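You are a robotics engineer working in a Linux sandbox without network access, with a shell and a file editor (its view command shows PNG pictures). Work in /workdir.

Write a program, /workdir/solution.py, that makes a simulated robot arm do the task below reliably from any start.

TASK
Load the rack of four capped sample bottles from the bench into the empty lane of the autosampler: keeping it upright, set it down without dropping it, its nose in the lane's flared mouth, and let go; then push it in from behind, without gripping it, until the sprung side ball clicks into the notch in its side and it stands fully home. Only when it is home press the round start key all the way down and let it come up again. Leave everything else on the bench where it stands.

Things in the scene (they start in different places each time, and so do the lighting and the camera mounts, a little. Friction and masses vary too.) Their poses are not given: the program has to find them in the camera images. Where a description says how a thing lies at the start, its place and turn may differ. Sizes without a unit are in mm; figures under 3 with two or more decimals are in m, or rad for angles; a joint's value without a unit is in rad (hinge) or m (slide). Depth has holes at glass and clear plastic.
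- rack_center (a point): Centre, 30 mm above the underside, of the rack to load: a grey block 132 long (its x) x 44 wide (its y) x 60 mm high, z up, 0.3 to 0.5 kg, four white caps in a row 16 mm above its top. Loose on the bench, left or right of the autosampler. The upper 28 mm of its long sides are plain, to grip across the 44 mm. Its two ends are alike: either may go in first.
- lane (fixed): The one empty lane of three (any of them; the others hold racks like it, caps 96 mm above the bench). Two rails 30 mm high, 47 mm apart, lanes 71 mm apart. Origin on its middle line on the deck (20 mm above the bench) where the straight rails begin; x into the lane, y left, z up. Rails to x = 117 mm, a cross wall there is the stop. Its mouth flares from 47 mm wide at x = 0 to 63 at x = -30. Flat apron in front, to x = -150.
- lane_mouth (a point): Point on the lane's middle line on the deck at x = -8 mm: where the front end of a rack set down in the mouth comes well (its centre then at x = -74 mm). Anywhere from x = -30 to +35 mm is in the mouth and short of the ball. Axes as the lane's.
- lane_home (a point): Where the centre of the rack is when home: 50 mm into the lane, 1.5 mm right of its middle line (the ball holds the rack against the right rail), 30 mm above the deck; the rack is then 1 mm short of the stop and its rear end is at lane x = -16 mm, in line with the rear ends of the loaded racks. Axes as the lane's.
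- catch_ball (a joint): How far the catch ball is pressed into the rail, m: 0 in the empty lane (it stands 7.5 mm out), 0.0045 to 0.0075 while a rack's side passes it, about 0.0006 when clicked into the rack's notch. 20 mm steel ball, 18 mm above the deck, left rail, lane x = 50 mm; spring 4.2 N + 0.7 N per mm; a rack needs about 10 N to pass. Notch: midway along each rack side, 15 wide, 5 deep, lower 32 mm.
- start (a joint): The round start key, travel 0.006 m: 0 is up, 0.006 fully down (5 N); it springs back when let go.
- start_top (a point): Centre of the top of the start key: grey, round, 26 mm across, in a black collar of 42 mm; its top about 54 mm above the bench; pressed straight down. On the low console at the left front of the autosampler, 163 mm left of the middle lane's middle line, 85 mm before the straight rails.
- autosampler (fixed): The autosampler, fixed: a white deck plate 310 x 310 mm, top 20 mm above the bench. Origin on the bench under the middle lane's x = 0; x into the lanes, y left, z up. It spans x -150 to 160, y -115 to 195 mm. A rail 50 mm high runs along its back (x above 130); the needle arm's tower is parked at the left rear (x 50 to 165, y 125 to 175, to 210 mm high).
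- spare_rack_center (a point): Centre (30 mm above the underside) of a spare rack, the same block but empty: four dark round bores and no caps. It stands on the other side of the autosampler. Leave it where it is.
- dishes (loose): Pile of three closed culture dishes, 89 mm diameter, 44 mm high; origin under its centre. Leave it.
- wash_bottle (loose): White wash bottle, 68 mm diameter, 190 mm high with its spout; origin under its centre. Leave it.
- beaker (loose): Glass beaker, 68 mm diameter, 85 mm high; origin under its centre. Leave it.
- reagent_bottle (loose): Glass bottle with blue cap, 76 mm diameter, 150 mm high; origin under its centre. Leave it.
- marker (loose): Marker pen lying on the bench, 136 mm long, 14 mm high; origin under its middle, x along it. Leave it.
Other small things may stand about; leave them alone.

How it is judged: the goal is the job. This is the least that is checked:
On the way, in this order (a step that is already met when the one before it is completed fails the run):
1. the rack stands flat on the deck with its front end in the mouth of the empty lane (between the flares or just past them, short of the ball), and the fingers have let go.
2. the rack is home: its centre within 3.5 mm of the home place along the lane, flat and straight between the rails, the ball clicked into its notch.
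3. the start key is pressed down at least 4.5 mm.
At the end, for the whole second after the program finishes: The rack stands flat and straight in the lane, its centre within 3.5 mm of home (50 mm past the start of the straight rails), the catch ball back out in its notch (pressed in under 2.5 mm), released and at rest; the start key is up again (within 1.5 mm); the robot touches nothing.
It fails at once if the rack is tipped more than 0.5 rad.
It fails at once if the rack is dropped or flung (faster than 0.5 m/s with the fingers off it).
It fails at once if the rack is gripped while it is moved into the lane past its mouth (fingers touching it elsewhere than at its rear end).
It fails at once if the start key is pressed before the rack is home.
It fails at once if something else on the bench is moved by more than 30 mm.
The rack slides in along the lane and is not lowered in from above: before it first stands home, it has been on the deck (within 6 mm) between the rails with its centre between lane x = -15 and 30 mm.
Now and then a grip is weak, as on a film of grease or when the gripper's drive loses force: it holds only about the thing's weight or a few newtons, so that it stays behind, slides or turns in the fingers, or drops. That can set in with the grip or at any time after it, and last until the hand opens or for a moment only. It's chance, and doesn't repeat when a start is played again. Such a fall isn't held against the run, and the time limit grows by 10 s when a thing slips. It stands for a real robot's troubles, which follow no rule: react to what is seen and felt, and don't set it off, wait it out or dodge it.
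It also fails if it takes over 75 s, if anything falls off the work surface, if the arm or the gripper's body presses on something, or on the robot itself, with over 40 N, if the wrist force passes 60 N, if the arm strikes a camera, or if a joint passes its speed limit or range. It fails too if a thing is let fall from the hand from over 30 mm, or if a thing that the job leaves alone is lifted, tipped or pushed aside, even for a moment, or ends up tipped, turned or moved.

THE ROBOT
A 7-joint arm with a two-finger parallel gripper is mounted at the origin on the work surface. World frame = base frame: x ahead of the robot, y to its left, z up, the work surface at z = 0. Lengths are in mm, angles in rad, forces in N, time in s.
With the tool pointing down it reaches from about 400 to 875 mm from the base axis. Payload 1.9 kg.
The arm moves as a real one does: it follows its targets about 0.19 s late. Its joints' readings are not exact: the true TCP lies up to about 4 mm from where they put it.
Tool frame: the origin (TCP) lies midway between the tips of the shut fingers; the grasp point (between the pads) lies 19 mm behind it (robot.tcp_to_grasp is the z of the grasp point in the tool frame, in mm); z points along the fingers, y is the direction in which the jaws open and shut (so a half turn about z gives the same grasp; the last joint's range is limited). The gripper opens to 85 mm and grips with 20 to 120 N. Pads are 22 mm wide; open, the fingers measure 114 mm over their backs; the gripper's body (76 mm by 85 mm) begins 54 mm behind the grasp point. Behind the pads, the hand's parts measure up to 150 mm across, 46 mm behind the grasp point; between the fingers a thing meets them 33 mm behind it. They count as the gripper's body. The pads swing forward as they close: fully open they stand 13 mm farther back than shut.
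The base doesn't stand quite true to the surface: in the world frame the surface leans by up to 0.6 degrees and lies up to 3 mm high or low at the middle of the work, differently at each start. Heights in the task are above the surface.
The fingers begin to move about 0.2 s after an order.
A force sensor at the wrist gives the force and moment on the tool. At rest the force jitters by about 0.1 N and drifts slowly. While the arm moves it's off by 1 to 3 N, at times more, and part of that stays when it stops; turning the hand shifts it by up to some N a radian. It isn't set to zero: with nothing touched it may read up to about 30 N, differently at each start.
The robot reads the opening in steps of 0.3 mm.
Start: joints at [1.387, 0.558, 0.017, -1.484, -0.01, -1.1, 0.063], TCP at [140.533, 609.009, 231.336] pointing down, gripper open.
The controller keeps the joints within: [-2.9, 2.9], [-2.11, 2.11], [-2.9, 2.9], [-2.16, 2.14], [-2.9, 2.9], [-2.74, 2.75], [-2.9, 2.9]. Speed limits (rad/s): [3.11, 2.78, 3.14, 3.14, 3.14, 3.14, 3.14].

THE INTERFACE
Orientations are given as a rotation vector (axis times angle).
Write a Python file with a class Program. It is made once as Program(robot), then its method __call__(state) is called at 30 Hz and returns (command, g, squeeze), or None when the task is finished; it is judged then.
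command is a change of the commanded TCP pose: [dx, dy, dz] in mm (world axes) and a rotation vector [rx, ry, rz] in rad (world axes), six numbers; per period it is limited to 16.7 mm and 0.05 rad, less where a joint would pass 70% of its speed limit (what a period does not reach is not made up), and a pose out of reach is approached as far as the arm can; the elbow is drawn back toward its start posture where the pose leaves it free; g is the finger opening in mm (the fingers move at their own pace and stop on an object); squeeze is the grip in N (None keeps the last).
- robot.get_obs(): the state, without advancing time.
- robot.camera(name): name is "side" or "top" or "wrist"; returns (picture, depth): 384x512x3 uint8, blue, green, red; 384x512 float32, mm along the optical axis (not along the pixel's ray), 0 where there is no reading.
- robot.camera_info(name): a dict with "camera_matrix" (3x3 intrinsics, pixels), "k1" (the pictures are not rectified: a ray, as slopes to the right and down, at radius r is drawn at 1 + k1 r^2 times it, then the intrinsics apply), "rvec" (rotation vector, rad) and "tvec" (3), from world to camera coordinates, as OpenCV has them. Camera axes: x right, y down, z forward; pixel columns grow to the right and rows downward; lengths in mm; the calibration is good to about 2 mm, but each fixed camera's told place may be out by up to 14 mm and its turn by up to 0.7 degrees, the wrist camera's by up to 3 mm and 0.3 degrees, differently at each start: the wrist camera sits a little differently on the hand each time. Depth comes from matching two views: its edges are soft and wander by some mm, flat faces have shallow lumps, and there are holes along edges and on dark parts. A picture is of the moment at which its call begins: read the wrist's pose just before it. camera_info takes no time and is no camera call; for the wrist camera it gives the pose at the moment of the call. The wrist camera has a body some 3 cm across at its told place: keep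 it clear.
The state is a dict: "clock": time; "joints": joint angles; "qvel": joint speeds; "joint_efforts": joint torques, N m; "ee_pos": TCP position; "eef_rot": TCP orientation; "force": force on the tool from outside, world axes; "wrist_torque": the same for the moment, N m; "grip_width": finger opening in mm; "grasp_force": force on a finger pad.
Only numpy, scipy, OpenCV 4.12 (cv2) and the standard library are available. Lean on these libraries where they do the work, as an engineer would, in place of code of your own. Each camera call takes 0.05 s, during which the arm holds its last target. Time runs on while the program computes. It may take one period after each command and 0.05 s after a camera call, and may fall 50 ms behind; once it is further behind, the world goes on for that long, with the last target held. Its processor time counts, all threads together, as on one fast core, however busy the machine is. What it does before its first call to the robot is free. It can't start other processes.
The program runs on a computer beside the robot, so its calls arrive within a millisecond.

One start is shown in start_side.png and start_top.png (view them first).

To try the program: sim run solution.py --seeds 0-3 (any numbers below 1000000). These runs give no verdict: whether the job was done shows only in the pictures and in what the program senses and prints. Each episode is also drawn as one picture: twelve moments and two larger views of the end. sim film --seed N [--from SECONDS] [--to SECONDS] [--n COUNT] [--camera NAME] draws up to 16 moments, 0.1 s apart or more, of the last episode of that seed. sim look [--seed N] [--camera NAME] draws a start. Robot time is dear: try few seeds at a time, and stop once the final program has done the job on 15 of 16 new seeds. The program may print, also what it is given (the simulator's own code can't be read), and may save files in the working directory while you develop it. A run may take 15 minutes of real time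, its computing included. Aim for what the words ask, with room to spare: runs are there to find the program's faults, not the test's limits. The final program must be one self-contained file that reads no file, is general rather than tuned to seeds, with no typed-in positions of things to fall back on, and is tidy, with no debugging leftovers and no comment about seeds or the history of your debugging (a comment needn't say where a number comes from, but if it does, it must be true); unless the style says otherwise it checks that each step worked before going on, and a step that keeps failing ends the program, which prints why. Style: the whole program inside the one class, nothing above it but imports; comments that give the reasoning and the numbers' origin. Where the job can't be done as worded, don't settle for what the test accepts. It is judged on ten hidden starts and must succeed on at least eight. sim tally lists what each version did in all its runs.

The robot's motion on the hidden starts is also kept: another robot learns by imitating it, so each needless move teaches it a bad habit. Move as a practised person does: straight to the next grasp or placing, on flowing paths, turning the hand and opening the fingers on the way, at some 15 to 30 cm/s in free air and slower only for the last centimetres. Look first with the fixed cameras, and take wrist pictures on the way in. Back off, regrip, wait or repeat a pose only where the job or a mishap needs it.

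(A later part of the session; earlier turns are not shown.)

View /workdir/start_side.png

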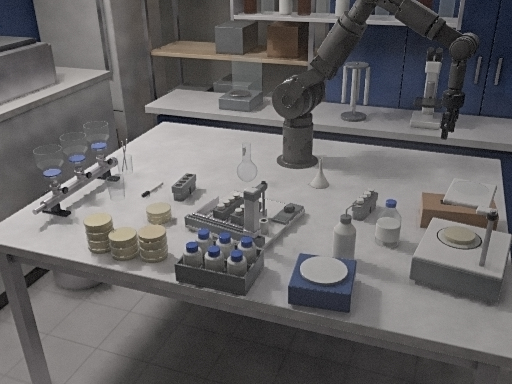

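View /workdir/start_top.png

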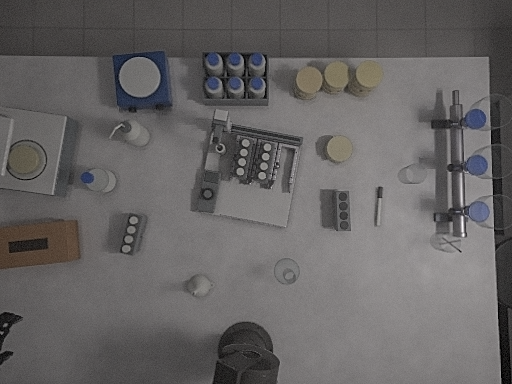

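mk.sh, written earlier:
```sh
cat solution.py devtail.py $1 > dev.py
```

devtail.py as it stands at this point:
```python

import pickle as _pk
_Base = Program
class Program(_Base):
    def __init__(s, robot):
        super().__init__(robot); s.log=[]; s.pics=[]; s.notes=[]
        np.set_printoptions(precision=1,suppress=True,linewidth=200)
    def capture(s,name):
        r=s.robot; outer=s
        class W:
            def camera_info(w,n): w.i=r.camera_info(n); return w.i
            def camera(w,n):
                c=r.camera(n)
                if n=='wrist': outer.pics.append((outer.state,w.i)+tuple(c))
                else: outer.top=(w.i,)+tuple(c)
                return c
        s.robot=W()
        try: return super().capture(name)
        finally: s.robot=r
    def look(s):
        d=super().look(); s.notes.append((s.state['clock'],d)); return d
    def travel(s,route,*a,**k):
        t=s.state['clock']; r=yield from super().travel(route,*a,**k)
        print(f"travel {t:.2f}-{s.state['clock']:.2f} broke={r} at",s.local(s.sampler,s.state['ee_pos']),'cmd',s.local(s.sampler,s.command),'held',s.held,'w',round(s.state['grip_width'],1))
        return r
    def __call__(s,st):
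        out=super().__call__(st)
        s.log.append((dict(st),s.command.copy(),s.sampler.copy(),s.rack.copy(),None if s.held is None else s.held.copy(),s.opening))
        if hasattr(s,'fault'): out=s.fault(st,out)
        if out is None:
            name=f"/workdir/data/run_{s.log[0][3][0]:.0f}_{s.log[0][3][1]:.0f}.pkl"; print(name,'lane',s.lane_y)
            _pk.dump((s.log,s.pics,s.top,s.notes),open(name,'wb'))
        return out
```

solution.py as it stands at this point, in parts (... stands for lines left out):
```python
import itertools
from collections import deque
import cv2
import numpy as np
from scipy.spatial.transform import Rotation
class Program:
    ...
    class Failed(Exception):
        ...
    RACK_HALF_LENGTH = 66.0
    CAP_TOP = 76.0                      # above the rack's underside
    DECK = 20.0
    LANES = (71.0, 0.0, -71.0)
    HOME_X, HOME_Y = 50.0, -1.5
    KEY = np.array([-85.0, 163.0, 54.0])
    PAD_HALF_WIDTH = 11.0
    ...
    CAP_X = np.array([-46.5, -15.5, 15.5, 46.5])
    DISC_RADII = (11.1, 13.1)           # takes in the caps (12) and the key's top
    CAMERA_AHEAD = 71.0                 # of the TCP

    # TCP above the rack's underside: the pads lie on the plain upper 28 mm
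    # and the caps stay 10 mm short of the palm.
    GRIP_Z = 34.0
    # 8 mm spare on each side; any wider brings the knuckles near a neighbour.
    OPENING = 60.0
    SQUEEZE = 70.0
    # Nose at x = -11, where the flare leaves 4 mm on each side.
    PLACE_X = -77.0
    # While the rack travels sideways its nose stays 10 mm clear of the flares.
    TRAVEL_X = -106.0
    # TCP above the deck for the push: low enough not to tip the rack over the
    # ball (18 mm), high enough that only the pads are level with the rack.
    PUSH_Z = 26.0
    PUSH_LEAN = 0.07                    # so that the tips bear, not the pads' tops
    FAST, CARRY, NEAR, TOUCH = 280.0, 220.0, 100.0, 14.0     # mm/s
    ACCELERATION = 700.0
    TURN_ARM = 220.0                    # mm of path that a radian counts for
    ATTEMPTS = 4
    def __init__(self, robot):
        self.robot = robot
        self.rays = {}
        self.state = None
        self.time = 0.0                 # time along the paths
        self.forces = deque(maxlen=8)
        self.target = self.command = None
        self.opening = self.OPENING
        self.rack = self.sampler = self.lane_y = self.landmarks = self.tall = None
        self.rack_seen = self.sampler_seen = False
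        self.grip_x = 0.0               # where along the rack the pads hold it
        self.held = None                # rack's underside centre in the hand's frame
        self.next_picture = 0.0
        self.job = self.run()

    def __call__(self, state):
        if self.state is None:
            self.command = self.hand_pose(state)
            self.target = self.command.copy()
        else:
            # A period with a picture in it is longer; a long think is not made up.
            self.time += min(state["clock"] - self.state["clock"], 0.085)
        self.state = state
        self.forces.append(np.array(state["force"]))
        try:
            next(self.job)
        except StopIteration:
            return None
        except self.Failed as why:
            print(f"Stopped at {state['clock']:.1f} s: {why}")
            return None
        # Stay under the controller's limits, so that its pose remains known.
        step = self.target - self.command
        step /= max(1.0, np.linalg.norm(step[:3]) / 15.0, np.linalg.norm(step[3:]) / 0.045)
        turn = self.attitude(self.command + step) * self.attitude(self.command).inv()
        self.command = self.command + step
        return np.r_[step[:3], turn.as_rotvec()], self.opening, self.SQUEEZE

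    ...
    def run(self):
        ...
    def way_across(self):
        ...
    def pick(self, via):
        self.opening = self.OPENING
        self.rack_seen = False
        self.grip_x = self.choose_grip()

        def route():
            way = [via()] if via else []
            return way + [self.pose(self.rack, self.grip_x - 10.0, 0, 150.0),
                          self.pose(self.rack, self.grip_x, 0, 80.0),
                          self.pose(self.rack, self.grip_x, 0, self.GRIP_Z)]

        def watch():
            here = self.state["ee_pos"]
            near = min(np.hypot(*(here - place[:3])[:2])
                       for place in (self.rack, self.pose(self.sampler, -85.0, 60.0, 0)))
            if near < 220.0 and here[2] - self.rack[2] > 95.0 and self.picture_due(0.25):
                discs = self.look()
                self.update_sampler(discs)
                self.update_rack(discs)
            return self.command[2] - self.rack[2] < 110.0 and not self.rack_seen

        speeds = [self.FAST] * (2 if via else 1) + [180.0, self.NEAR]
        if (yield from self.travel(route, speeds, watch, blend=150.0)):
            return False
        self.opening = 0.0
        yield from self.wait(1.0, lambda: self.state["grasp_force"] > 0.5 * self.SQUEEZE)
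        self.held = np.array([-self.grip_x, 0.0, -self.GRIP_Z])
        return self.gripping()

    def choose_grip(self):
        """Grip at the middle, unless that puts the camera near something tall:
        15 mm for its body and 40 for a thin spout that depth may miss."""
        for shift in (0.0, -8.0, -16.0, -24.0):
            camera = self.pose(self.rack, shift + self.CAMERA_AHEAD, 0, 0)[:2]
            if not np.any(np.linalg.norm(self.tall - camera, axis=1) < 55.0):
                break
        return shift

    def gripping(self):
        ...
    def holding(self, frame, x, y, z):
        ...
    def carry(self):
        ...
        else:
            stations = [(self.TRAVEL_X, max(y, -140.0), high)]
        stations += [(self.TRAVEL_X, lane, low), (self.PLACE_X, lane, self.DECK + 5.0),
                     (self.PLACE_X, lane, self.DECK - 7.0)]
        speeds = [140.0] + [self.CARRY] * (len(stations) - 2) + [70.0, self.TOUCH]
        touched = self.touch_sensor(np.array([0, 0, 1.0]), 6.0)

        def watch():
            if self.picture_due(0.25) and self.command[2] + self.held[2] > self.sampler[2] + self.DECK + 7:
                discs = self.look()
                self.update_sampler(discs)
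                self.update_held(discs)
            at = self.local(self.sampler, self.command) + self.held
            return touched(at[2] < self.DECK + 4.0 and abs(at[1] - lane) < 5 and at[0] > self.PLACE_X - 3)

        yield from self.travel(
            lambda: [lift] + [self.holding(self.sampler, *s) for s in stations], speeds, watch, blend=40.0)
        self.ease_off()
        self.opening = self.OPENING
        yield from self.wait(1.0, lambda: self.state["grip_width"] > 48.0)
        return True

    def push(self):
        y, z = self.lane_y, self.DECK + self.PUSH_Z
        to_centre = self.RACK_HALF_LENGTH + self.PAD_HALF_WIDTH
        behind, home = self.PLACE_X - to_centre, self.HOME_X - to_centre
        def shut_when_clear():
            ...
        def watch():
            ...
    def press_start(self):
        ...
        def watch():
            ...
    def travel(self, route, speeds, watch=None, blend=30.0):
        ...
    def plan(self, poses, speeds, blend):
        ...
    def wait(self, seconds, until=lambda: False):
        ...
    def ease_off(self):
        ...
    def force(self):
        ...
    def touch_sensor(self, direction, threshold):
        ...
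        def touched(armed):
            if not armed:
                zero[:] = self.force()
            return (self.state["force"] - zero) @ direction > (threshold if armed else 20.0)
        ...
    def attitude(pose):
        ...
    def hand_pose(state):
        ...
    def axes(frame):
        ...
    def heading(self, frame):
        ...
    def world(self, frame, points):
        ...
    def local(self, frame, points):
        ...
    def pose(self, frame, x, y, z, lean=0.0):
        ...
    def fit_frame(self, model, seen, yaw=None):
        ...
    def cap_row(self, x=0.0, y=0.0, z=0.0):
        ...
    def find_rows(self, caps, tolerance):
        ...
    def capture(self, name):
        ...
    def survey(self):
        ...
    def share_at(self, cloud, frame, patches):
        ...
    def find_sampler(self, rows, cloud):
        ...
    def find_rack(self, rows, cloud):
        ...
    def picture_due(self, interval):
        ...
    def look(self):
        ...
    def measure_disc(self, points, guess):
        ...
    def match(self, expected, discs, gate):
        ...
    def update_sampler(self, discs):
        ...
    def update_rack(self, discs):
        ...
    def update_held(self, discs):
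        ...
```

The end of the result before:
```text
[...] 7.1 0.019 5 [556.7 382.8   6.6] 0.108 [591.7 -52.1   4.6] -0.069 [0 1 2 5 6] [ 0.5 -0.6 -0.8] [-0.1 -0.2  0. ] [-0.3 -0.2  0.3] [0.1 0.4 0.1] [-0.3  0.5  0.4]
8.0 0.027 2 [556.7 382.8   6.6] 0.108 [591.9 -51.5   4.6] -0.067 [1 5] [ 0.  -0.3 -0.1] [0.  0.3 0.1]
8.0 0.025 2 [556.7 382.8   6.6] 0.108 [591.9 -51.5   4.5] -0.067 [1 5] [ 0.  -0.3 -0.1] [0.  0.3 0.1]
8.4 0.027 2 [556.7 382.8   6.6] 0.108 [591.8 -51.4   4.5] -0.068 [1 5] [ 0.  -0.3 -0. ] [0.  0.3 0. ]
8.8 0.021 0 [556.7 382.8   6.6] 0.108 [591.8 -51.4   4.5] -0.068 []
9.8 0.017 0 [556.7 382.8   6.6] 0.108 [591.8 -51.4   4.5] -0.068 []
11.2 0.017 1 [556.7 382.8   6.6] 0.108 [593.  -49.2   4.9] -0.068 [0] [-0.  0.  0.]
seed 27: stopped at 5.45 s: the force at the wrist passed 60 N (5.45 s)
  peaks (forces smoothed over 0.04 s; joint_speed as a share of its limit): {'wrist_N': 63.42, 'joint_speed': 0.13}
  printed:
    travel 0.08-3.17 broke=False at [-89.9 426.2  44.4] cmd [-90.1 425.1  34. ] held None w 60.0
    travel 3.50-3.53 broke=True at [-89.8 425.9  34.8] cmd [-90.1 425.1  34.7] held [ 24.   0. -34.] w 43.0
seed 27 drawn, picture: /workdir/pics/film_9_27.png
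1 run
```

```bash
cd /workdir; python3 - <<'E'
s=open('devtail.py').read()
s=s.replace("        if out is None:\n","        if np.linalg.norm(st['force']-s.log[0][0]['force'])>48: print('HIGH FORCE'); out=None\n        if out is None:\n")
open('devtail.py','w').write(s)
s=open('solution.py').read()
s=s.replace("axis=1) < 55.0","axis=1) < 48.0").replace("15 mm for its body and 40 for","15 mm for its body and 33 for")
s=s.replace("(threshold if armed else 20.0)","(threshold if armed else 35.0)")
s=s.replace("""        yield from self.travel(
            lambda: [lift] + [self.holding(self.sampler, *s) for s in stations], speeds, watch, blend=40.0)
        self.ease_off()
""","""        yield from self.travel(
            lambda: [lift] + [self.holding(self.sampler, *s) for s in stations], speeds, watch, blend=40.0)
        self.ease_off()
        if abs(self.local(self.sampler, self.command)[1] - lane) > 5:
            raise self.Failed("x")
""")
open('solution.py','w').write(s)
E
cat > lg.py <<'E'
import pickle,sys,numpy as np
from solution import Program
np.set_printoptions(precision=1,suppress=True,linewidth=200,floatmode='fixed')
log,pics,top,notes=pickle.load(open(sys.argv[1],'rb'));p=Program(None)
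a,b,n=float(sys.argv[2]),float(sys.argv[3]),int(sys.argv[4])
F=log[-1][2];f0=log[0][0]['force']
for st,c,S,Rk,h,g in log[::n]:
    if a<=st['clock']<=b: print(f"{st['clock']:.2f} cmd",p.local(F,c),'at',p.local(F,st['ee_pos']),'F',(st['force']-f0)@p.axes(F).T,'M',(st['wrist_torque']-log[0][0]['wrist_torque'])@p.axes(F).T*100,f"w {st['grip_width']:.1f} gf {st['grasp_force']:.0f} q3 {st['joints'][2]:.2f} q4 {st['joints'][3]:.2f}",h)
E
sh mk.sh; sim run dev.py --seeds 27; python3 lg.py data/run_560_380.pkl 2.8 30 2
```

```text
seed 27: ran (4.87 s)
  peaks (forces smoothed over 0.04 s; joint_speed as a share of its limit): {'wrist_N': 41.27, 'joint_speed': 0.13}
  printed:
    travel 0.08-3.17 broke=False at [-81.9 427.7  46.2] cmd [-82.2 426.5  34. ] held None w 60.0
    travel 3.50-3.57 broke=True at [-81.9 427.3  35. ] cmd [-82.2 426.5  35.6] held [ 16.   0. -34.] w 43.0
    Stopped at 3.6 s: x
    /workdir/data/run_560_380.pkl lane 0.0
seed 27 drawn, picture: /workdir/pics/film_10_27.png
1 run
2.83 cmd [-82.2 426.5  56.5] at [-81.3 430.7  87.3] F [-0.7  0.8 -0.3] M [-1.1 -1.0 -0.4] w 60.0 gf 0 q3 -0.16 q4 -1.43 None
2.90 cmd [-82.2 426.5  49.9] at [-81.8 429.9  76.7] F [-1.7  0.5  0.0] M [-1.8  1.4 -0.3] w 60.0 gf 0 q3 -0.16 q4 -1.44 None
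2.97 cmd [-82.2 426.5  43.2] at [-82.0 428.8  67.3] F [ 0.5 -0.5  0.2] M [-4.4  0.0  1.2] w 60.0 gf 0 q3 -0.15 q4 -1.45 None
3.03 cmd [-82.2 426.5  37.3] at [-82.1 428.2  59.4] F [ 0.3 -1.1 -0.3] M [-2.9  1.1 -1.7] w 60.0 gf 0 q3 -0.15 q4 -1.45 None
3.10 cmd [-82.2 426.5  34.5] at [-82.0 427.9  52.6] F [ 0.2 -1.0  0.1] M [-2.2  1.3 -1.9] w 60.0 gf 0 q3 -0.14 q4 -1.46 None
3.17 cmd [-82.2 426.5  34.0] at [-81.9 427.7  46.2] F [-0.2 -0.2  0.1] M [-1.2 -0.3 -0.9] w 60.0 gf 0 q3 -0.14 q4 -1.46 None
3.23 cmd [-82.2 426.5  34.0] at [-82.2 427.3  40.8] F [-0.1 -0.3 -0.4] M [-1.7  2.2 -1.6] w 60.0 gf 0 q3 -0.13 q4 -1.46 None
3.30 cmd [-82.2 426.5  34.0] at [-82.4 427.0  37.3] F [-0.4  0.4 -0.6] M [-3.3  1.4 -0.4] w 60.0 gf 0 q3 -0.13 q4 -1.47 None
3.37 cmd [-82.2 426.5  34.0] at [-82.4 426.9  35.8] F [-0.3  0.1 -0.2] M [-2.9  3.0 -0.3] w 60.0 gf 0 q3 -0.12 q4 -1.47 None
3.43 cmd [-82.2 426.5  34.0] at [-82.2 426.9  35.1] F [-0.4 -0.1 -0.3] M [-2.2  0.0 -2.0] w 51.8 gf 0 q3 -0.12 q4 -1.47 None
3.50 cmd [-82.2 426.5  34.7] at [-82.0 427.3  35.0] F [-9.3 -4.6 19.1] M [-79.4 148.6   0.2] w 43.0 gf 69 q3 -0.12 q4 -1.47 [ 16.0   0.0 -34.0]
3.57 cmd [-82.2 426.5  35.6] at [-81.9 427.3  35.0] F [-15.2  -5.6  42.7] M [-81.2 264.4   0.7] w 43.0 gf 78 q3 -0.11 q4 -1.47 [ 16.0   0.0 -34.0]
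```

```bash
cd /workdir; python3 - <<'E'
s=open('solution.py').read()
s=s.replace("    SQUEEZE = 70.0\n","""    # Squeezing swings the pads forward and presses the rack on the bench (40 N
    # at a 70 N grip), so the grip is light until the rack is in the air.
    LIGHT_GRIP, FIRM_GRIP = 25.0, 50.0
""")
s=s.replace("        self.opening = self.OPENING\n        self.rack = ","        self.opening, self.squeeze = self.OPENING, self.LIGHT_GRIP\n        self.rack = ")
s=s.replace("self.opening, self.SQUEEZE","self.opening, self.squeeze").replace("0.5 * self.SQUEEZE","0.4 * self.squeeze")
s=s.replace("""        def watch():
            if self.picture_due(0.25) and self.command""","""        def watch():
            if self.state["ee_pos"][2] > self.rack[2] + self.GRIP_Z + 5:
                self.squeeze = self.FIRM_GRIP
            if self.picture_due(0.25) and self.command""")
s=s.replace("""        self.opening = self.OPENING
        yield from self.wait(1.0""","""        self.opening, self.squeeze = self.OPENING, self.LIGHT_GRIP
        yield from self.wait(1.0""")
open('solution.py','w').write(s)
E
sh mk.sh; sim run dev.py --seeds 27; python3 lg.py data/run_560_380.pkl 3.3 30 2
```

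```text
seed 27: ran (14.92 s)
  peaks (forces smoothed over 0.04 s; joint_speed as a share of its limit): {'wrist_N': 42.88, 'joint_speed': 0.17}
  printed:
    travel 0.08-3.17 broke=False at [-81.9 427.7  46.2] cmd [-82.2 426.5  34. ] held None w 60.0
    travel 3.50-6.90 broke=True at [-93.9   2.3  54.8] cmd [-92.4   1.3  51.2] held [ 15.4  -1.3 -34.7] w 43.0
    travel 7.17-7.90 broke=False at [-153.     0.8   49.5] cmd [-164.    0.   46.] held [ 15.4  -1.3 -34.7] w 60.0
    travel 8.17-10.50 broke=True at [-26.1  -1.2  46.6] cmd [-19.4  -1.5  46. ] held [ 15.4  -1.3 -34.7] w -0.0
    travel 10.50-12.80 broke=True at [-83.4 164.4  48. ] cmd [-85.  163.   43.4] held [ 15.4  -1.3 -34.7] w 0.0
    travel 12.80-13.37 broke=False at [-89.7 162.9  80.8] cmd [-85. 163.  94.] held [ 15.4  -1.3 -34.7] w 0.0
    /workdir/data/run_560_380.pkl lane 0.0
seed 27 drawn, picture: /workdir/pics/film_11_27.png
1 run
3.30 cmd [-81.8 428.7  36.2] at [-81.9 429.1  39.5] F [-0.4  0.4 -0.6] M [-3.3  1.4 -0.4] w 60.0 gf 0 q3 -0.13 q4 -1.47 None
3.37 cmd [-81.8 428.7  36.2] at [-81.9 429.0  38.0] F [-0.3  0.1 -0.2] M [-2.9  3.0 -0.3] w 60.0 gf 0 q3 -0.12 q4 -1.47 None
3.43 cmd [-81.8 428.7  36.2] at [-81.8 429.0  37.3] F [-0.4 -0.1 -0.2] M [-2.2  0.0 -2.0] w 51.8 gf 0 q3 -0.12 q4 -1.47 None
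3.50 cmd [-81.8 428.7  36.9] at [-81.6 429.3  37.1] F [-0.9 -0.6 10.5] M [-17.1  30.5  -2.0] w 43.6 gf 24 q3 -0.12 q4 -1.47 [ 16.0   0.0 -34.0]
3.57 cmd [-81.8 428.7  39.7] at [-81.5 429.4  37.0] F [-9.7 -3.2 34.1] M [-46.6 176.8  -1.8] w 43.6 gf 29 q3 -0.11 q4 -1.47 [ 16.0   0.0 -34.0]
3.63 cmd [-81.8 428.7  45.9] at [-81.2 429.5  37.0] F [-9.6 -3.8 29.4] M [-43.9 168.9  -2.4] w 43.6 gf 28 q3 -0.11 q4 -1.47 [ 16.0   0.0 -34.0]
3.70 cmd [-81.8 428.7  54.9] at [-81.2 429.5  37.1] F [1.7 2.1 3.7] M [ 55.4 -31.2  -4.5] w 43.6 gf 25 q3 -0.11 q4 -1.47 [ 16.0   0.0 -34.0]
3.77 cmd [-81.8 428.7  64.2] at [-81.7 429.3  37.8] F [ 0.6  0.3 -5.3] M [ 6.0 -2.7 -1.0] w 43.6 gf 26 q3 -0.10 q4 -1.47 [ 16.0   0.0 -34.0]
3.83 cmd [-81.8 428.6  73.6] at [-82.9 428.2  41.9] F [ 0.4 -0.6 -5.5] M [-4.0  9.4 -1.4] w 43.6 gf 26 q3 -0.10 q4 -1.47 [ 16.0   0.0 -34.0]
3.90 cmd [-82.0 427.4  83.4] at [-83.8 427.2  49.6] F [-1.5  0.6 -5.0] M [-2.9  6.9  0.3] w 43.0 gf 60 q3 -0.10 q4 -1.47 [ 16.0   0.0 -34.0]
3.97 cmd [-82.7 423.8  92.1] at [-84.4 426.3  59.2] F [-0.3  0.4 -5.5] M [-1.3  5.4 -2.5] w 43.0 gf 60 q3 -0.10 q4 -1.47 [ 16.0   0.0 -34.0]
4.03 cmd [-83.7 418.2  98.3] at [-85.2 425.2  69.4] F [-0.5 -0.3 -4.5] M [-1.8  9.6 -0.5] w 43.0 gf 60 q3 -0.10 q4 -1.47 [ 15.9  -1.3 -35.3]
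4.15 cmd [-86.6 402.1 104.1] at [-84.5 423.2  86.6] F [-0.9 -0.2 -4.0] M [-1.9  6.5 -1.4] w 43.0 gf 60 q3 -0.09 q4 -1.47 [ 15.9  -1.3 -35.3]
4.22 cmd [-89.1 388.7 104.4] at [-83.0 422.1  94.3] F [-1.6  0.2 -5.7] M [-2.9 21.1  0.6] w 43.0 gf 60 q3 -0.09 q4 -1.47 [ 15.9  -1.3 -35.3]
4.28 cmd [-91.7 374.6 104.5] at [-82.1 418.6 100.9] F [ 0.3  1.5 -2.8] M [ 23.5 -13.6  -1.5] w 43.0 gf 60 q3 -0.09 q4 -1.48 [ 15.4  -1.8 -35.0]
4.40 cmd [-96.1 350.0 104.6] at [-88.0 400.4 105.6] F [-0.3  0.2 -3.9] M [-9.8 14.5 -0.5] w 43.0 gf 60 q3 -0.10 q4 -1.52 [ 15.4  -1.8 -35.0]
4.47 cmd [-98.6 335.9 104.6] at [-88.9 389.9 106.9] F [ 0.0  1.8 -4.3] M [16.2  3.9 -0.2] w 43.0 gf 60 q3 -0.10 q4 -1.54 [ 15.4  -1.8 -35.0]
4.53 cmd [-101.2  321.8  104.7] at [-90.7 375.3 106.9] F [-0.7  0.5 -3.3] M [ 3.1  3.8 -0.3] w 43.0 gf 60 q3 -0.10 q4 -1.57 [ 15.5  -1.4 -34.8]
4.65 cmd [-105.7  297.1  104.8] at [-95.4 348.1 107.5] F [-0.1 -1.9 -4.5] M [-21.8  10.9  -2.6] w 43.0 gf 60 q3 -0.12 q4 -1.63 [ 15.5  -1.4 -34.8]
4.72 cmd [-108.3  283.0  104.8] at [-96.9 336.8 108.1] F [ 0.8  0.6 -5.4] M [10.7  3.3  1.0] w 43.0 gf 60 q3 -0.12 q4 -1.65 [ 15.5  -1.4 -34.8]
4.78 cmd [-110.9  268.5  104.5] at [-99.7 322.9 107.5] F [-0.4  0.4 -5.4] M [ 7.5  6.3 -0.7] w 43.0 gf 60 q3 -0.12 q4 -1.68 [ 15.5  -1.4 -34.8]
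4.90 cmd [-115.3  243.2  104.1] at [-104.7  295.4  107.8] F [-0.3 -0.7 -2.1] M [-20.0  11.8  -2.2] w 43.0 gf 60 q3 -0.13 q4 -1.73 [ 15.5  -1.4 -34.8]
4.97 cmd [-117.3  228.5  103.8] at [-106.3  283.8  108.1] F [ 0.6  2.0 -4.0] M [11.3  1.5  0.9] w 43.0 gf 60 q3 -0.14 q4 -1.75 [ 15.5  -1.4 -34.8]
5.03 cmd [-118.8  213.8  103.5] at [-108.9  269.5  107.4] F [ 0.9  0.9 -4.3] M [ 8.0  5.3 -0.7] w 43.0 gf 60 q3 -0.14 q4 -1.77 [ 15.5  -1.5 -34.8]
5.15 cmd [-120.3  188.1  103.2] at [-113.5  241.3  107.0] F [-1.1 -1.9 -3.7] M [-20.4  11.2  -1.6] w 43.0 gf 60 q3 -0.15 q4 -1.82 [ 15.5  -1.5 -34.8]
5.22 cmd [-120.4  173.4  103.0] at [-114.8  229.1  106.8] F [ 0.2  1.5 -4.1] M [15.3  6.1  0.2] w 43.0 gf 60 q3 -0.15 q4 -1.84 [ 15.5  -1.5 -34.8]
5.28 cmd [-120.5  158.6  102.8] at [-116.4  213.9  106.0] F [ 1.2  1.6 -5.2] M [3.1 8.0 0.7] w 43.0 gf 60 q3 -0.15 q4 -1.86 [ 15.6  -1.5 -34.8]
5.40 cmd [-120.5  132.9  102.6] at [-117.9  185.3  105.5] F [-0.2 -1.9 -4.1] M [-19.8  11.8  -1.6] w 43.0 gf 60 q3 -0.16 q4 -1.89 [ 15.6  -1.5 -34.8]
5.47 cmd [-120.5  118.2  101.8] at [-118.0  173.0  105.6] F [-0.3  1.2 -5.4] M [15.1  7.8  0.0] w 43.0 gf 60 q3 -0.16 q4 -1.90 [ 15.6  -1.5 -34.8]
5.53 cmd [-120.4  103.7  100.1] at [-117.9  158.0  105.2] F [-1.1 -0.7 -4.8] M [5.9 9.2 0.0] w 43.0 gf 60 q3 -0.16 q4 -1.91 [ 15.5  -1.4 -34.8]
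5.65 cmd [-120.3   78.5   94.7] at [-118.1  130.0  104.5] F [ 1.1 -1.7 -4.7] M [-18.1   9.8  -2.2] w 43.0 gf 60 q3 -0.16 q4 -1.93 [ 15.5  -1.4 -34.8]
5.72 cmd [-120.3   64.5   90.3] at [-117.8  117.4  103.7] F [-0.8  1.7 -3.8] M [13.8 11.5 -0.3] w 43.0 gf 60 q3 -0.16 q4 -1.94 [ 15.5  -1.4 -34.8]
5.78 cmd [-120.4   50.5   85.0] at [-117.2  101.8  101.7] F [-0.2 -0.3 -4.7] M [ 3.9  9.2 -0.1] w 43.0 gf 60 q3 -0.16 q4 -1.95 [ 15.5  -1.3 -34.8]
5.90 cmd [-120.5   26.6   75.8] at [-116.6   73.1   97.9] F [-0.6 -2.0 -3.6] M [-17.0   9.2  -3.0] w 43.0 gf 60 q3 -0.16 q4 -1.97 [ 15.5  -1.3 -34.8]
5.97 cmd [-120.5   15.8   71.6] at [-116.1   60.4   95.5] F [-0.3  0.5 -3.6] M [ 6.2 10.8 -1.2] w 43.0 gf 60 q3 -0.16 q4 -1.97 [ 15.5  -1.3 -34.8]
6.03 cmd [-119.7    8.0   68.2] at [-115.6   46.0   90.9] F [-0.5 -1.0 -3.9] M [ 0.3  5.3 -0.9] w 43.0 gf 60 q3 -0.15 q4 -1.98 [ 15.2  -1.4 -34.4]
6.15 cmd [-112.8    1.1   63.7] at [-116.7   22.0   81.5] F [-0.7 -2.0 -5.2] M [-17.9  12.5  -1.3] w 43.0 gf 60 q3 -0.15 q4 -1.99 [ 15.2  -1.4 -34.4]
6.22 cmd [-107.5    0.2   62.0] at [-116.7   13.1   77.8] F [-0.7 -1.1 -4.7] M [-7.7 18.1 -2.1] w 43.0 gf 60 q3 -0.15 q4 -1.99 [ 15.2  -1.4 -34.4]
6.28 cmd [-103.0    0.2   60.9] at [-116.4    6.4   73.8] F [-0.2 -1.3 -3.5] M [-8.8  1.5 -1.1] w 43.0 gf 60 q3 -0.14 q4 -1.99 [ 15.4  -1.3 -34.7]
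6.40 cmd [-95.4   0.2  58.8] at [-114.6    0.9   65.7] F [-1.3 -0.5 -5.1] M [-7.5 13.8 -1.8] w 43.0 gf 60 q3 -0.13 q4 -1.99 [ 15.4  -1.3 -34.7]
6.47 cmd [-93.0   0.1  56.8] at [-109.6    0.3   63.3] F [-0.9 -0.4 -5.6] M [-4.0 16.1 -0.8] w 43.0 gf 60 q3 -0.13 q4 -1.97 [ 15.4  -1.3 -34.7]
6.53 cmd [-92.1   0.1  54.9] at [-102.6    0.4   61.8] F [-0.2  0.3 -5.0] M [-2.7  5.0  0.0] w 43.0 gf 60 q3 -0.13 q4 -1.96 [ 15.4  -1.3 -34.7]
6.60 cmd [-91.9   0.1  53.5] at [-96.8   0.8  60.0] F [ 0.5  0.2 -4.6] M [-4.0 -7.0 -2.2] w 43.0 gf 60 q3 -0.13 q4 -1.95 [ 15.4  -1.3 -34.7]
6.67 cmd [-91.9   0.1  52.5] at [-94.3   1.0  58.0] F [-0.3 -0.4 -4.6] M [-2.2  3.4 -1.1] w 43.0 gf 60 q3 -0.12 q4 -1.94 [ 15.4  -1.3 -34.7]
6.73 cmd [-91.9   0.1  51.6] at [-93.4   1.1  56.0] F [-0.3 -0.2 -4.9] M [-1.7  6.4 -1.2] w 43.0 gf 60 q3 -0.12 q4 -1.94 [ 15.4  -1.3 -34.7]
6.80 cmd [-91.9   0.1  50.7] at [-93.2   1.1  54.6] F [-0.0 -0.1 -4.9] M [-3.9  8.1 -2.9] w 43.0 gf 60 q3 -0.12 q4 -1.94 [ 15.4  -1.3 -34.7]
6.87 cmd [-91.9   0.1  49.7] at [-93.3   1.1  53.6] F [-0.3 -0.1 -4.7] M [-4.8  8.2 -1.2] w 43.0 gf 60 q3 -0.12 q4 -1.94 [ 15.4  -1.3 -34.7]
6.93 cmd [-93.4   1.1  53.4] at [-93.4   1.1  53.3] F [-13.4   5.2  36.9] M [104.7 236.2   4.8] w 43.0 gf 65 q3 -0.12 q4 -1.94 [ 15.4  -1.3 -34.7]
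7.00 cmd [-93.4   1.1  53.4] at [-93.4   1.1  53.3] F [-14.1   4.5  39.7] M [ 91.6 249.6   3.0] w 43.0 gf 66 q3 -0.12 q4 -1.94 [ 15.4  -1.3 -34.7]
7.07 cmd [-93.4   1.1  53.4] at [-93.4   1.1  53.3] F [-14.2   4.5  39.7] M [ 88.6 249.1   4.5] w 43.0 gf 66 q3 -0.12 q4 -1.94 [ 15.4  -1.3 -34.7]
7.13 cmd [-93.4   1.1  53.4] at [-93.3   1.0  53.0] F [-2.0 -0.5 -1.1] M [-4.9 14.5 -0.2] w 46.4 gf 0 q3 -0.12 q4 -1.94 [ 15.4  -1.3 -34.7]
7.20 cmd [-95.0   1.0  53.4] at [-93.2   1.0  53.1] F [-0.6 -0.3  0.2] M [-3.4  2.4 -0.6] w 56.3 gf 0 q3 -0.12 q4 -1.94 [ 15.4  -1.3 -34.7]
7.27 cmd [-99.6   0.7  53.3] at [-93.1   1.0  53.1] F [-0.4 -0.1  0.3] M [-3.6  0.9 -1.4] w 60.0 gf 0 q3 -0.12 q4 -1.94 [ 15.4  -1.3 -34.7]
7.33 cmd [-107.3    0.3   53.1] at [-92.4   1.4  53.1] F [-0.3  0.4  0.2] M [-1.3  1.1 -1.2] w 60.0 gf 0 q3 -0.12 q4 -1.94 [ 15.4  -1.3 -34.7]
7.40 cmd [-118.2   -0.3   52.9] at [-91.9   1.5  53.4] F [ 1.1 -0.1  0.8] M [-0.7 -9.0 -1.0] w 60.0 gf 0 q3 -0.12 q4 -1.94 [ 15.4  -1.3 -34.7]
7.47 cmd [-130.0   -0.9   52.6] at [-96.7   1.0  53.2] F [-0.3  0.6  0.7] M [-1.9 -3.4 -1.2] w 60.0 gf 0 q3 -0.12 q4 -1.95 [ 15.4  -1.3 -34.7]
7.53 cmd [-139.9   -1.3   51.4] at [-105.3    0.1   53.0] F [-0.5 -0.2  0.5] M [-2.9 -1.2 -0.2] w 60.0 gf 0 q3 -0.12 q4 -1.97 [ 15.4  -1.3 -34.7]
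7.60 cmd [-147.6   -1.4   49.6] at [-115.0   -0.7   53.1] F [0.7 0.3 0.5] M [-4.3  1.0 -0.9] w 60.0 gf 0 q3 -0.12 q4 -2.00 [ 15.4  -1.3 -34.7]
7.67 cmd [-154.1   -1.5   47.6] at [-124.4   -0.6   53.0] F [-0.1 -0.2  0.3] M [-3.9  2.7 -0.2] w 60.0 gf 0 q3 -0.12 q4 -2.03 [ 15.4  -1.3 -34.7]
7.73 cmd [-159.9   -1.5   45.7] at [-133.3    0.1   52.2] F [-1.1 -0.2 -0.3] M [-2.1  2.2 -1.8] w 60.0 gf 0 q3 -0.12 q4 -2.05 [ 15.4  -1.3 -34.7]
7.80 cmd [-163.0   -1.5   44.7] at [-141.3   -0.0   50.8] F [-0.7 -1.3  0.9] M [-3.4  3.1 -1.3] w 60.0 gf 0 q3 -0.12 q4 -2.07 [ 15.4  -1.3 -34.7]
7.87 cmd [-163.4   -1.5   44.6] at [-148.9   -0.4   49.0] F [ 0.7 -0.3  0.7] M [-2.7  2.6 -1.0] w 60.0 gf 0 q3 -0.13 q4 -2.09 [ 15.4  -1.3 -34.7]
7.93 cmd [-163.4   -1.5   44.6] at [-155.4   -1.0   47.3] F [-0.4  0.0  0.1] M [-3.7  5.0  0.5] w 56.6 gf 0 q3 -0.14 q4 -2.10 [ 15.4  -1.3 -34.7]
8.00 cmd [-163.4   -1.5   44.6] at [-159.5   -1.3   46.2] F [-0.7 -0.1  0.1] M [-1.2  4.0 -2.2] w 46.7 gf 0 q3 -0.14 q4 -2.11 [ 15.4  -1.3 -34.7]
8.07 cmd [-163.4   -1.5   44.6] at [-161.3   -1.2   45.7] F [-0.5  0.1 -0.0] M [-3.2  3.3 -1.1] w 36.8 gf 0 q3 -0.14 q4 -2.11 [ 15.4  -1.3 -34.7]
8.13 cmd [-163.4   -1.5   44.6] at [-162.1   -1.0   45.5] F [ 0.1  0.0 -0.1] M [-4.1  1.0 -0.0] w 26.6 gf 0 q3 -0.14 q4 -2.11 [ 15.4  -1.3 -34.7]
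8.20 cmd [-161.9   -1.6   44.6] at [-162.6   -1.0   45.4] F [-0.2  0.1 -0.0] M [-2.5  1.8 -1.7] w 16.7 gf 0 q3 -0.14 q4 -2.12 [ 15.4  -1.3 -34.7]
8.27 cmd [-157.4   -1.7   44.6] at [-162.8   -1.0   45.3] F [-0.2 -0.1  0.1] M [-3.3  0.3 -2.6] w 6.8 gf 0 q3 -0.15 q4 -2.12 [ 15.4  -1.3 -34.7]
8.33 cmd [-151.1   -1.8   44.6] at [-162.7   -1.1   45.3] F [-0.1 -0.4 -0.1] M [-3.6  1.7 -1.1] w 0.0 gf 0 q3 -0.15 q4 -2.12 [ 15.4  -1.3 -34.7]
8.40 cmd [-144.7   -1.9   44.6] at [-162.4   -1.1   45.3] F [-0.3 -0.1  0.1] M [-3.3  3.7 -2.7] w 0.0 gf 0 q3 -0.15 q4 -2.12 [ 15.4  -1.3 -34.7]
8.47 cmd [-138.2   -2.1   44.6] at [-161.7   -1.1   45.4] F [-1.0 -0.4 -0.1] M [-4.7  9.6 -0.7] w 0.0 gf 0 q3 -0.15 q4 -2.12 [ 15.4  -1.3 -34.7]
8.53 cmd [-131.8   -2.2   44.6] at [-156.4   -0.9   46.4] F [-0.7 -0.5 -0.1] M [-3.5  6.0 -1.6] w 0.0 gf 0 q3 -0.15 q4 -2.11 [ 15.4  -1.3 -34.7]
8.60 cmd [-125.4   -2.4   44.6] at [-149.0   -0.6   47.0] F [-1.2  0.6 -1.5] M [ 1.5 20.7 -1.6] w 0.0 gf 0 q3 -0.15 q4 -2.10 [ 15.4  -1.3 -34.7]
8.67 cmd [-119.0   -2.5   44.6] at [-141.4   -1.1   47.0] F [-0.5 -0.6  0.9] M [-0.2 30.8  0.0] w 0.0 gf 1 q3 -0.15 q4 -2.09 [ 15.4  -1.3 -34.7]
8.73 cmd [-112.6   -2.7   44.6] at [-134.7   -2.2   46.7] F [-2.8 -0.4  2.2] M [-0.6 38.4 -0.1] w 0.0 gf 1 q3 -0.15 q4 -2.07 [ 15.4  -1.3 -34.7]
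8.80 cmd [-106.0   -2.7   44.6] at [-128.1   -2.9   46.3] F [-1.7 -0.1  2.3] M [-2.6 39.7 -1.2] w 0.0 gf 1 q3 -0.14 q4 -2.06 [ 15.4  -1.3 -34.7]
8.87 cmd [-99.3  -2.7  44.6] at [-121.4   -2.8   45.8] F [-1.6  0.7  0.8] M [-1.8 39.0 -0.6] w -0.0 gf 1 q3 -0.14 q4 -2.05 [ 15.4  -1.3 -34.7]
8.93 cmd [-92.7  -2.7  44.6] at [-114.6   -2.4   45.6] F [-3.2 -0.1  1.9] M [-1.5 45.3 -1.9] w -0.0 gf 1 q3 -0.14 q4 -2.04 [ 15.4  -1.3 -34.7]
9.00 cmd [-86.0  -2.6  44.6] at [-106.7   -2.2   45.7] F [-3.3 -0.2  0.8] M [-0.2 41.3  0.3] w 0.0 gf 1 q3 -0.14 q4 -2.03 [ 15.4  -1.3 -34.7]
9.07 cmd [-79.3  -2.6  44.6] at [-99.3  -2.0  45.7] F [-2.6  0.4  1.8] M [-0.8 33.4 -0.6] w 0.0 gf 1 q3 -0.14 q4 -2.01 [ 15.4  -1.3 -34.7]
9.13 cmd [-72.7  -2.6  44.6] at [-93.1  -2.2  45.6] F [-5.4  0.6  4.1] M [ 3.4 93.8  0.8] w 0.0 gf 3 q3 -0.13 q4 -2.00 [ 15.4  -1.3 -34.7]
9.20 cmd [-66.0  -2.5  44.6] at [-89.6  -2.0  45.1] F [-16.7   2.5  16.3] M [ 42.8 274.6   6.2] w 0.0 gf 8 q3 -0.13 q4 -1.98 [ 15.4  -1.3 -34.7]
9.27 cmd [-59.3  -2.5  44.6] at [-83.7  -1.9  44.9] F [-14.7   3.6  14.7] M [ 72.9 234.7  10.2] w 0.0 gf 7 q3 -0.13 q4 -1.97 [ 15.4  -1.3 -34.7]
9.33 cmd [-52.7  -2.5  44.6] at [-75.8  -1.7  45.0] F [-8.7  2.2  6.9] M [ 32.4 155.8   3.7] w 0.0 gf 4 q3 -0.13 q4 -1.95 [ 15.4  -1.3 -34.7]
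9.40 cmd [-46.0  -2.4  44.6] at [-68.5  -1.7  45.1] F [-10.3   1.8   9.1] M [ 27.9 167.7   3.7] w 0.0 gf 5 q3 -0.13 q4 -1.93 [ 15.4  -1.3 -34.7]
9.47 cmd [-39.4  -2.4  44.6] at [-62.0  -1.7  45.1] F [-11.5   2.1  12.8] M [ 39.9 181.4   4.7] w 0.0 gf 5 q3 -0.13 q4 -1.91 [ 15.4  -1.3 -34.7]
9.53 cmd [-34.4  -2.4  44.6] at [-55.4  -1.8  45.1] F [-10.6   1.4  11.0] M [ 32.5 171.9   3.1] w 0.0 gf 5 q3 -0.13 q4 -1.90 [ 15.4  -1.3 -34.7]
9.60 cmd [-31.6  -2.4  44.6] at [-48.7  -1.8  45.2] F [-10.5   0.9   9.2] M [ 25.0 164.9   1.5] w 0.0 gf 5 q3 -0.12 q4 -1.88 [ 15.4  -1.3 -34.7]
9.67 cmd [-30.1  -2.3  44.6] at [-42.4  -1.8  45.1] F [-9.6  1.8  9.6] M [ 22.6 161.0   0.7] w 0.0 gf 5 q3 -0.12 q4 -1.86 [ 15.4  -1.3 -34.7]
9.73 cmd [-29.1  -2.3  44.6] at [-37.5  -1.8  44.9] F [-8.8  1.0  9.6] M [ 15.2 143.3   1.7] w 0.0 gf 4 q3 -0.12 q4 -1.85 [ 15.4  -1.3 -34.7]
9.80 cmd [-28.2  -2.3  44.6] at [-33.1  -1.9  44.9] F [-2.5  0.1  2.2] M [ 5.3 35.8  0.4] w 0.0 gf 1 q3 -0.12 q4 -1.84 [ 15.4  -1.3 -34.7]
9.87 cmd [-27.3  -2.3  44.6] at [-29.9  -1.9  45.0] F [-0.2 -0.2 -0.3] M [-2.9  2.9 -1.0] w 0.0 gf 0 q3 -0.12 q4 -1.83 [ 15.4  -1.3 -34.7]
9.93 cmd [-26.3  -2.3  44.6] at [-28.6  -1.9  45.1] F [-0.5 -0.3  0.1] M [-3.0  6.8 -1.8] w 0.0 gf 0 q3 -0.11 q4 -1.83 [ 15.4  -1.3 -34.7]
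10.00 cmd [-25.4  -2.3  44.6] at [-27.9  -1.9  45.3] F [-1.1 -0.1 -1.0] M [-4.0 22.0 -0.8] w 0.0 gf 0 q3 -0.11 q4 -1.83 [ 15.4  -1.3 -34.7]
10.07 cmd [-24.5  -2.3  44.6] at [-27.3  -1.9  45.4] F [-1.5 -0.0 -1.5] M [-5.6 35.5 -0.4] w 0.0 gf 1 q3 -0.11 q4 -1.83 [ 15.4  -1.3 -34.7]
10.13 cmd [-23.5  -2.3  44.6] at [-26.8  -1.9  45.4] F [-3.6 -0.1 -0.8] M [-5.2 71.8 -0.5] w 0.0 gf 2 q3 -0.11 q4 -1.82 [ 15.4  -1.3 -34.7]
10.20 cmd [-22.6  -2.3  44.6] at [-26.6  -2.0  45.3] F [-7.4  0.4  3.6] M [  3.4 129.3  -0.2] w -0.0 gf 3 q3 -0.11 q4 -1.82 [ 15.4  -1.3 -34.7]
10.27 cmd [-21.7  -2.3  44.6] at [-26.4  -2.0  45.2] F [-10.9   0.7   7.6] M [  9.1 184.7   1.5] w -0.0 gf 5 q3 -0.11 q4 -1.82 [ 15.4  -1.3 -34.7]
10.33 cmd [-20.7  -2.3  44.6] at [-26.3  -2.0  45.2] F [-13.8   0.8  10.4] M [ 17.6 232.7   1.4] w -0.0 gf 7 q3 -0.11 q4 -1.82 [ 15.4  -1.3 -34.7]
10.40 cmd [-19.8  -2.3  44.6] at [-26.1  -2.0  45.2] F [-16.7   1.3  13.5] M [ 21.3 275.3   2.5] w -0.0 gf 8 q3 -0.11 q4 -1.82 [ 15.4  -1.3 -34.7]
10.47 cmd [-18.9  -2.3  44.6] at [-25.6  -2.0  45.2] F [-17.9   1.5  14.9] M [ 24.6 295.2   4.5] w -0.0 gf 8 q3 -0.10 q4 -1.82 [ 15.4  -1.3 -34.7]
10.58 cmd [-22.9  -2.2  46.6] at [-25.5  -2.1  45.1] F [-25.1   2.1  22.8] M [ 40.8 416.1   4.9] w -0.0 gf 12 q3 -0.10 q4 -1.81 [ 15.4  -1.3 -34.7]
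10.65 cmd [-28.9  -2.0  49.6] at [-25.5  -2.1  45.1] F [-26.3   2.4  25.4] M [ 47.6 434.2   6.2] w -0.0 gf 13 q3 -0.10 q4 -1.81 [ 15.4  -1.3 -34.7]
10.72 cmd [-37.6  -1.8  54.0] at [-25.6  -2.1  45.1] F [-19.0   2.0  20.3] M [ 39.9 309.0   3.6] w -0.0 gf 9 q3 -0.10 q4 -1.81 [ 15.4  -1.3 -34.7]
10.78 cmd [-47.6  -1.1  59.1] at [-25.8  -2.1  45.4] F [-5.6  1.3  0.1] M [ 24.4 101.8   1.8] w 0.0 gf 3 q3 -0.10 q4 -1.81 [ 15.4  -1.3 -34.7]
10.85 cmd [-55.6   1.8  63.3] at [-26.5  -2.2  47.8] F [ 0.2 -0.3 -0.3] M [-3.6  0.5 -1.0] w 0.0 gf 0 q3 -0.10 q4 -1.81 [ 15.4  -1.3 -34.7]
10.92 cmd [-61.6   7.1  66.6] at [-31.7  -2.2  52.3] F [ 1.0 -0.2  0.7] M [-4.8 -3.0 -1.4] w 0.0 gf 0 q3 -0.10 q4 -1.82 [ 15.4  -1.3 -34.7]
11.03 cmd [-68.0  23.0  70.7] at [-46.7   1.5  60.9] F [-1.0  0.8 -0.2] M [-4.7  6.9 -0.4] w 0.0 gf 0 q3 -0.10 q4 -1.84 [ 15.4  -1.3 -34.7]
11.10 cmd [-69.9  36.6  72.5] at [-52.6   5.4  64.9] F [-1.0  0.1  1.0] M [-7.9  2.1 -0.8] w 0.0 gf 0 q3 -0.10 q4 -1.85 [ 15.4  -1.3 -34.7]
11.17 cmd [-71.8  51.1  74.3] at [-58.7  12.2  68.3] F [-2.1 -1.1  0.7] M [-10.2   5.2  -1.2] w 0.0 gf 0 q3 -0.11 q4 -1.85 [ 15.4  -1.3 -34.7]
11.28 cmd [-75.1  76.4  77.5] at [-65.5  31.2  72.7] F [-0.4 -0.2  0.4] M [-0.5  3.3 -1.8] w 0.0 gf 0 q3 -0.11 q4 -1.86 [ 15.4  -1.3 -34.7]
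11.35 cmd [-76.9  90.9  79.3] at [-67.8  41.8  74.2] F [ 0.1 -1.0  0.5] M [-8.7  0.9 -2.8] w 0.0 gf 0 q3 -0.11 q4 -1.87 [ 15.4  -1.3 -34.7]
11.42 cmd [-78.7 105.4  81.1] at [-70.3  55.6  75.9] F [-0.9  0.2 -0.1] M [-5.0  2.1 -0.8] w 0.0 gf 0 q3 -0.12 q4 -1.87 [ 15.4  -1.3 -34.7]
11.53 cmd [-81.6 130.4  84.1] at [-74.7  82.8  79.0] F [-0.6  0.6 -0.6] M [ 3.4  2.0 -2.0] w 0.0 gf 0 q3 -0.12 q4 -1.87 [ 15.4  -1.3 -34.7]
11.60 cmd [-83.0 142.4  85.5] at [-77.3  94.8  80.2] F [-0.7 -1.4  0.4] M [-8.2 -0.6 -0.8] w 0.0 gf 0 q3 -0.12 q4 -1.87 [ 15.4  -1.3 -34.7]
11.67 cmd [-84.0 151.5  86.4] at [-81.5 108.4  81.1] F [-0.2 -1.3 -0.5] M [-4.8 -0.3 -1.2] w 0.0 gf 0 q3 -0.12 q4 -1.87 [ 15.4  -1.3 -34.7]
11.78 cmd [-85.0 160.4  82.2] at [-88.1 132.6  82.6] F [-0.5  0.3  0.1] M [ 3.4  3.3 -2.0] w 0.0 gf 0 q3 -0.12 q4 -1.86 [ 15.4  -1.3 -34.7]
11.85 cmd [-85.2 162.6  76.1] at [-88.6 142.4  83.8] F [-0.7  0.5  0.4] M [-2.0  3.4 -2.6] w 0.0 gf 0 q3 -0.12 q4 -1.86 [ 15.4  -1.3 -34.7]
11.92 cmd [-85.2 162.8  69.5] at [-87.5 150.8  85.0] F [-0.9  1.3  0.6] M [ 1.8  1.5 -0.4] w 0.0 gf 0 q3 -0.12 q4 -1.85 [ 15.4  -1.3 -34.7]
12.03 cmd [-85.1 162.9  59.1] at [-86.6 158.4  82.0] F [0.3 1.1 0.3] M [-0.0  0.9 -1.5] w 0.0 gf 0 q3 -0.12 q4 -1.85 [ 15.4  -1.3 -34.7]
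12.10 cmd [-85.1 162.9  55.3] at [-85.4 159.3  77.4] F [-0.4 -0.1  0.7] M [-1.5  3.6 -2.9] w 0.0 gf 0 q3 -0.12 q4 -1.85 [ 15.4  -1.3 -34.7]
12.17 cmd [-85.0 163.0  52.8] at [-83.4 159.3  71.3] F [-0.1 -0.6  1.1] M [-3.8  2.9 -1.5] w 0.0 gf 0 q3 -0.12 q4 -1.85 [ 15.4  -1.3 -34.7]
12.23 cmd [-85.0 163.0  51.1] at [-82.4 160.6  64.8] F [-0.2  0.2  0.7] M [-3.7  1.9 -1.1] w 0.0 gf 0 q3 -0.12 q4 -1.85 [ 15.4  -1.3 -34.7]
12.30 cmd [-85.0 163.0  49.9] at [-81.9 162.8  59.6] F [-0.2 -0.0 -0.1] M [-2.7  1.6 -2.7] w 0.0 gf 0 q3 -0.11 q4 -1.85 [ 15.4  -1.3 -34.7]
12.37 cmd [-85.0 163.0  49.0] at [-81.4 164.7  56.3] F [0.7 0.7 0.4] M [-0.4 -3.4 -0.6] w 0.0 gf 0 q3 -0.11 q4 -1.85 [ 15.4  -1.3 -34.7]
12.43 cmd [-85.0 163.0  48.1] at [-82.1 165.5  54.1] F [1.2 0.3 1.6] M [ -2.8 -30.4  -1.8] w 0.0 gf 1 q3 -0.11 q4 -1.85 [ 15.4  -1.3 -34.7]
12.50 cmd [-85.0 163.0  47.1] at [-82.4 165.4  52.7] F [1.6 1.4 2.9] M [ 26.2 -36.8  -1.6] w 0.0 gf 1 q3 -0.11 q4 -1.86 [ 15.4  -1.3 -34.7]
12.57 cmd [-85.0 163.0  46.2] at [-82.7 165.1  51.6] F [2.0 2.0 3.4] M [ 38.6 -43.4  -3.3] w 0.0 gf 1 q3 -0.11 q4 -1.86 [ 15.4  -1.3 -34.7]
12.63 cmd [-85.0 163.0  45.3] at [-83.0 164.9  50.6] F [2.5 2.3 3.6] M [ 46.8 -52.3  -1.0] w 0.0 gf 2 q3 -0.10 q4 -1.86 [ 15.4  -1.3 -34.7]
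12.70 cmd [-85.0 163.0  44.3] at [-83.2 164.6  49.4] F [2.8 3.0 4.3] M [ 57.8 -60.0  -1.1] w 0.0 gf 2 q3 -0.10 q4 -1.86 [ 15.4  -1.3 -34.7]
12.77 cmd [-85.0 163.0  43.4] at [-83.4 164.4  48.2] F [3.7 4.1 9.3] M [ 76.5 -79.7  -1.4] w 0.0 gf 5 q3 -0.10 q4 -1.86 [ 15.4  -1.3 -34.7]
12.83 cmd [-85.0 163.0  45.0] at [-83.3 164.4  47.8] F [-1.1  5.0 35.8] M [99.4 13.2  0.9] w 0.0 gf 18 q3 -0.10 q4 -1.86 [ 15.4  -1.3 -34.7]
12.90 cmd [-85.0 163.0  49.6] at [-83.3 164.4  47.7] F [-3.2  4.4 40.9] M [87.1 55.2 -0.0] w 0.0 gf 20 q3 -0.10 q4 -1.86 [ 15.4  -1.3 -34.7]
12.97 cmd [-85.0 163.0  57.4] at [-83.3 164.4  47.7] F [-4.0  3.9 43.1] M [77.5 68.2  2.4] w 0.0 gf 21 q3 -0.10 q4 -1.86 [ 15.4  -1.3 -34.7]
13.03 cmd [-85.0 163.0  68.2] at [-83.3 164.4  47.7] F [-4.0  3.5 39.9] M [72.2 72.3  2.3] w 0.0 gf 20 q3 -0.10 q4 -1.86 [ 15.4  -1.3 -34.7]
13.10 cmd [-85.0 163.0  79.3] at [-83.9 164.3  49.1] F [4.7 1.2 3.6] M [ 19.8 -89.3  -1.4] w 0.0 gf 2 q3 -0.10 q4 -1.86 [ 15.4  -1.3 -34.7]
13.17 cmd [-85.0 163.0  87.3] at [-87.2 163.8  53.5] F [ 2.3 -0.3  1.7] M [  4.0 -34.7  -1.3] w 0.0 gf 1 q3 -0.10 q4 -1.86 [ 15.4  -1.3 -34.7]
13.23 cmd [-85.0 163.0  92.2] at [-90.6 162.6  61.1] F [ 0.5 -0.2  0.2] M [-4.8  1.4 -1.6] w 0.0 gf 0 q3 -0.10 q4 -1.86 [ 15.4  -1.3 -34.7]
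13.30 cmd [-85.0 163.0  93.9] at [-91.8 162.1  70.8] F [-0.6  0.4  0.6] M [-6.2  8.2 -1.8] w 0.0 gf 0 q3 -0.10 q4 -1.86 [ 15.4  -1.3 -34.7]
13.37 cmd [-85.0 163.0  94.0] at [-89.7 162.9  80.8] F [-0.2  0.4  0.2] M [-2.3  1.0 -0.9] w 0.0 gf 0 q3 -0.10 q4 -1.86 [ 15.4  -1.3 -34.7]
13.43 cmd [-85.0 163.0  94.0] at [-87.2 163.7  88.2] F [-0.0  0.1  1.5] M [-2.7  0.4 -1.3] w 0.0 gf 0 q3 -0.10 q4 -1.85 [ 15.4  -1.3 -34.7]
13.50 cmd [-85.0 163.0  94.0] at [-86.1 163.9  92.0] F [-0.2  0.4  0.5] M [-1.3  1.9 -0.4] w 0.0 gf 0 q3 -0.10 q4 -1.85 [ 15.4  -1.3 -34.7]
13.57 cmd [-85.0 163.0  94.0] at [-85.8 163.2  93.3] F [-0.4 -0.1 -0.0] M [-2.2  2.0 -1.6] w 0.0 gf 0 q3 -0.10 q4 -1.85 [ 15.4  -1.3 -34.7]
```

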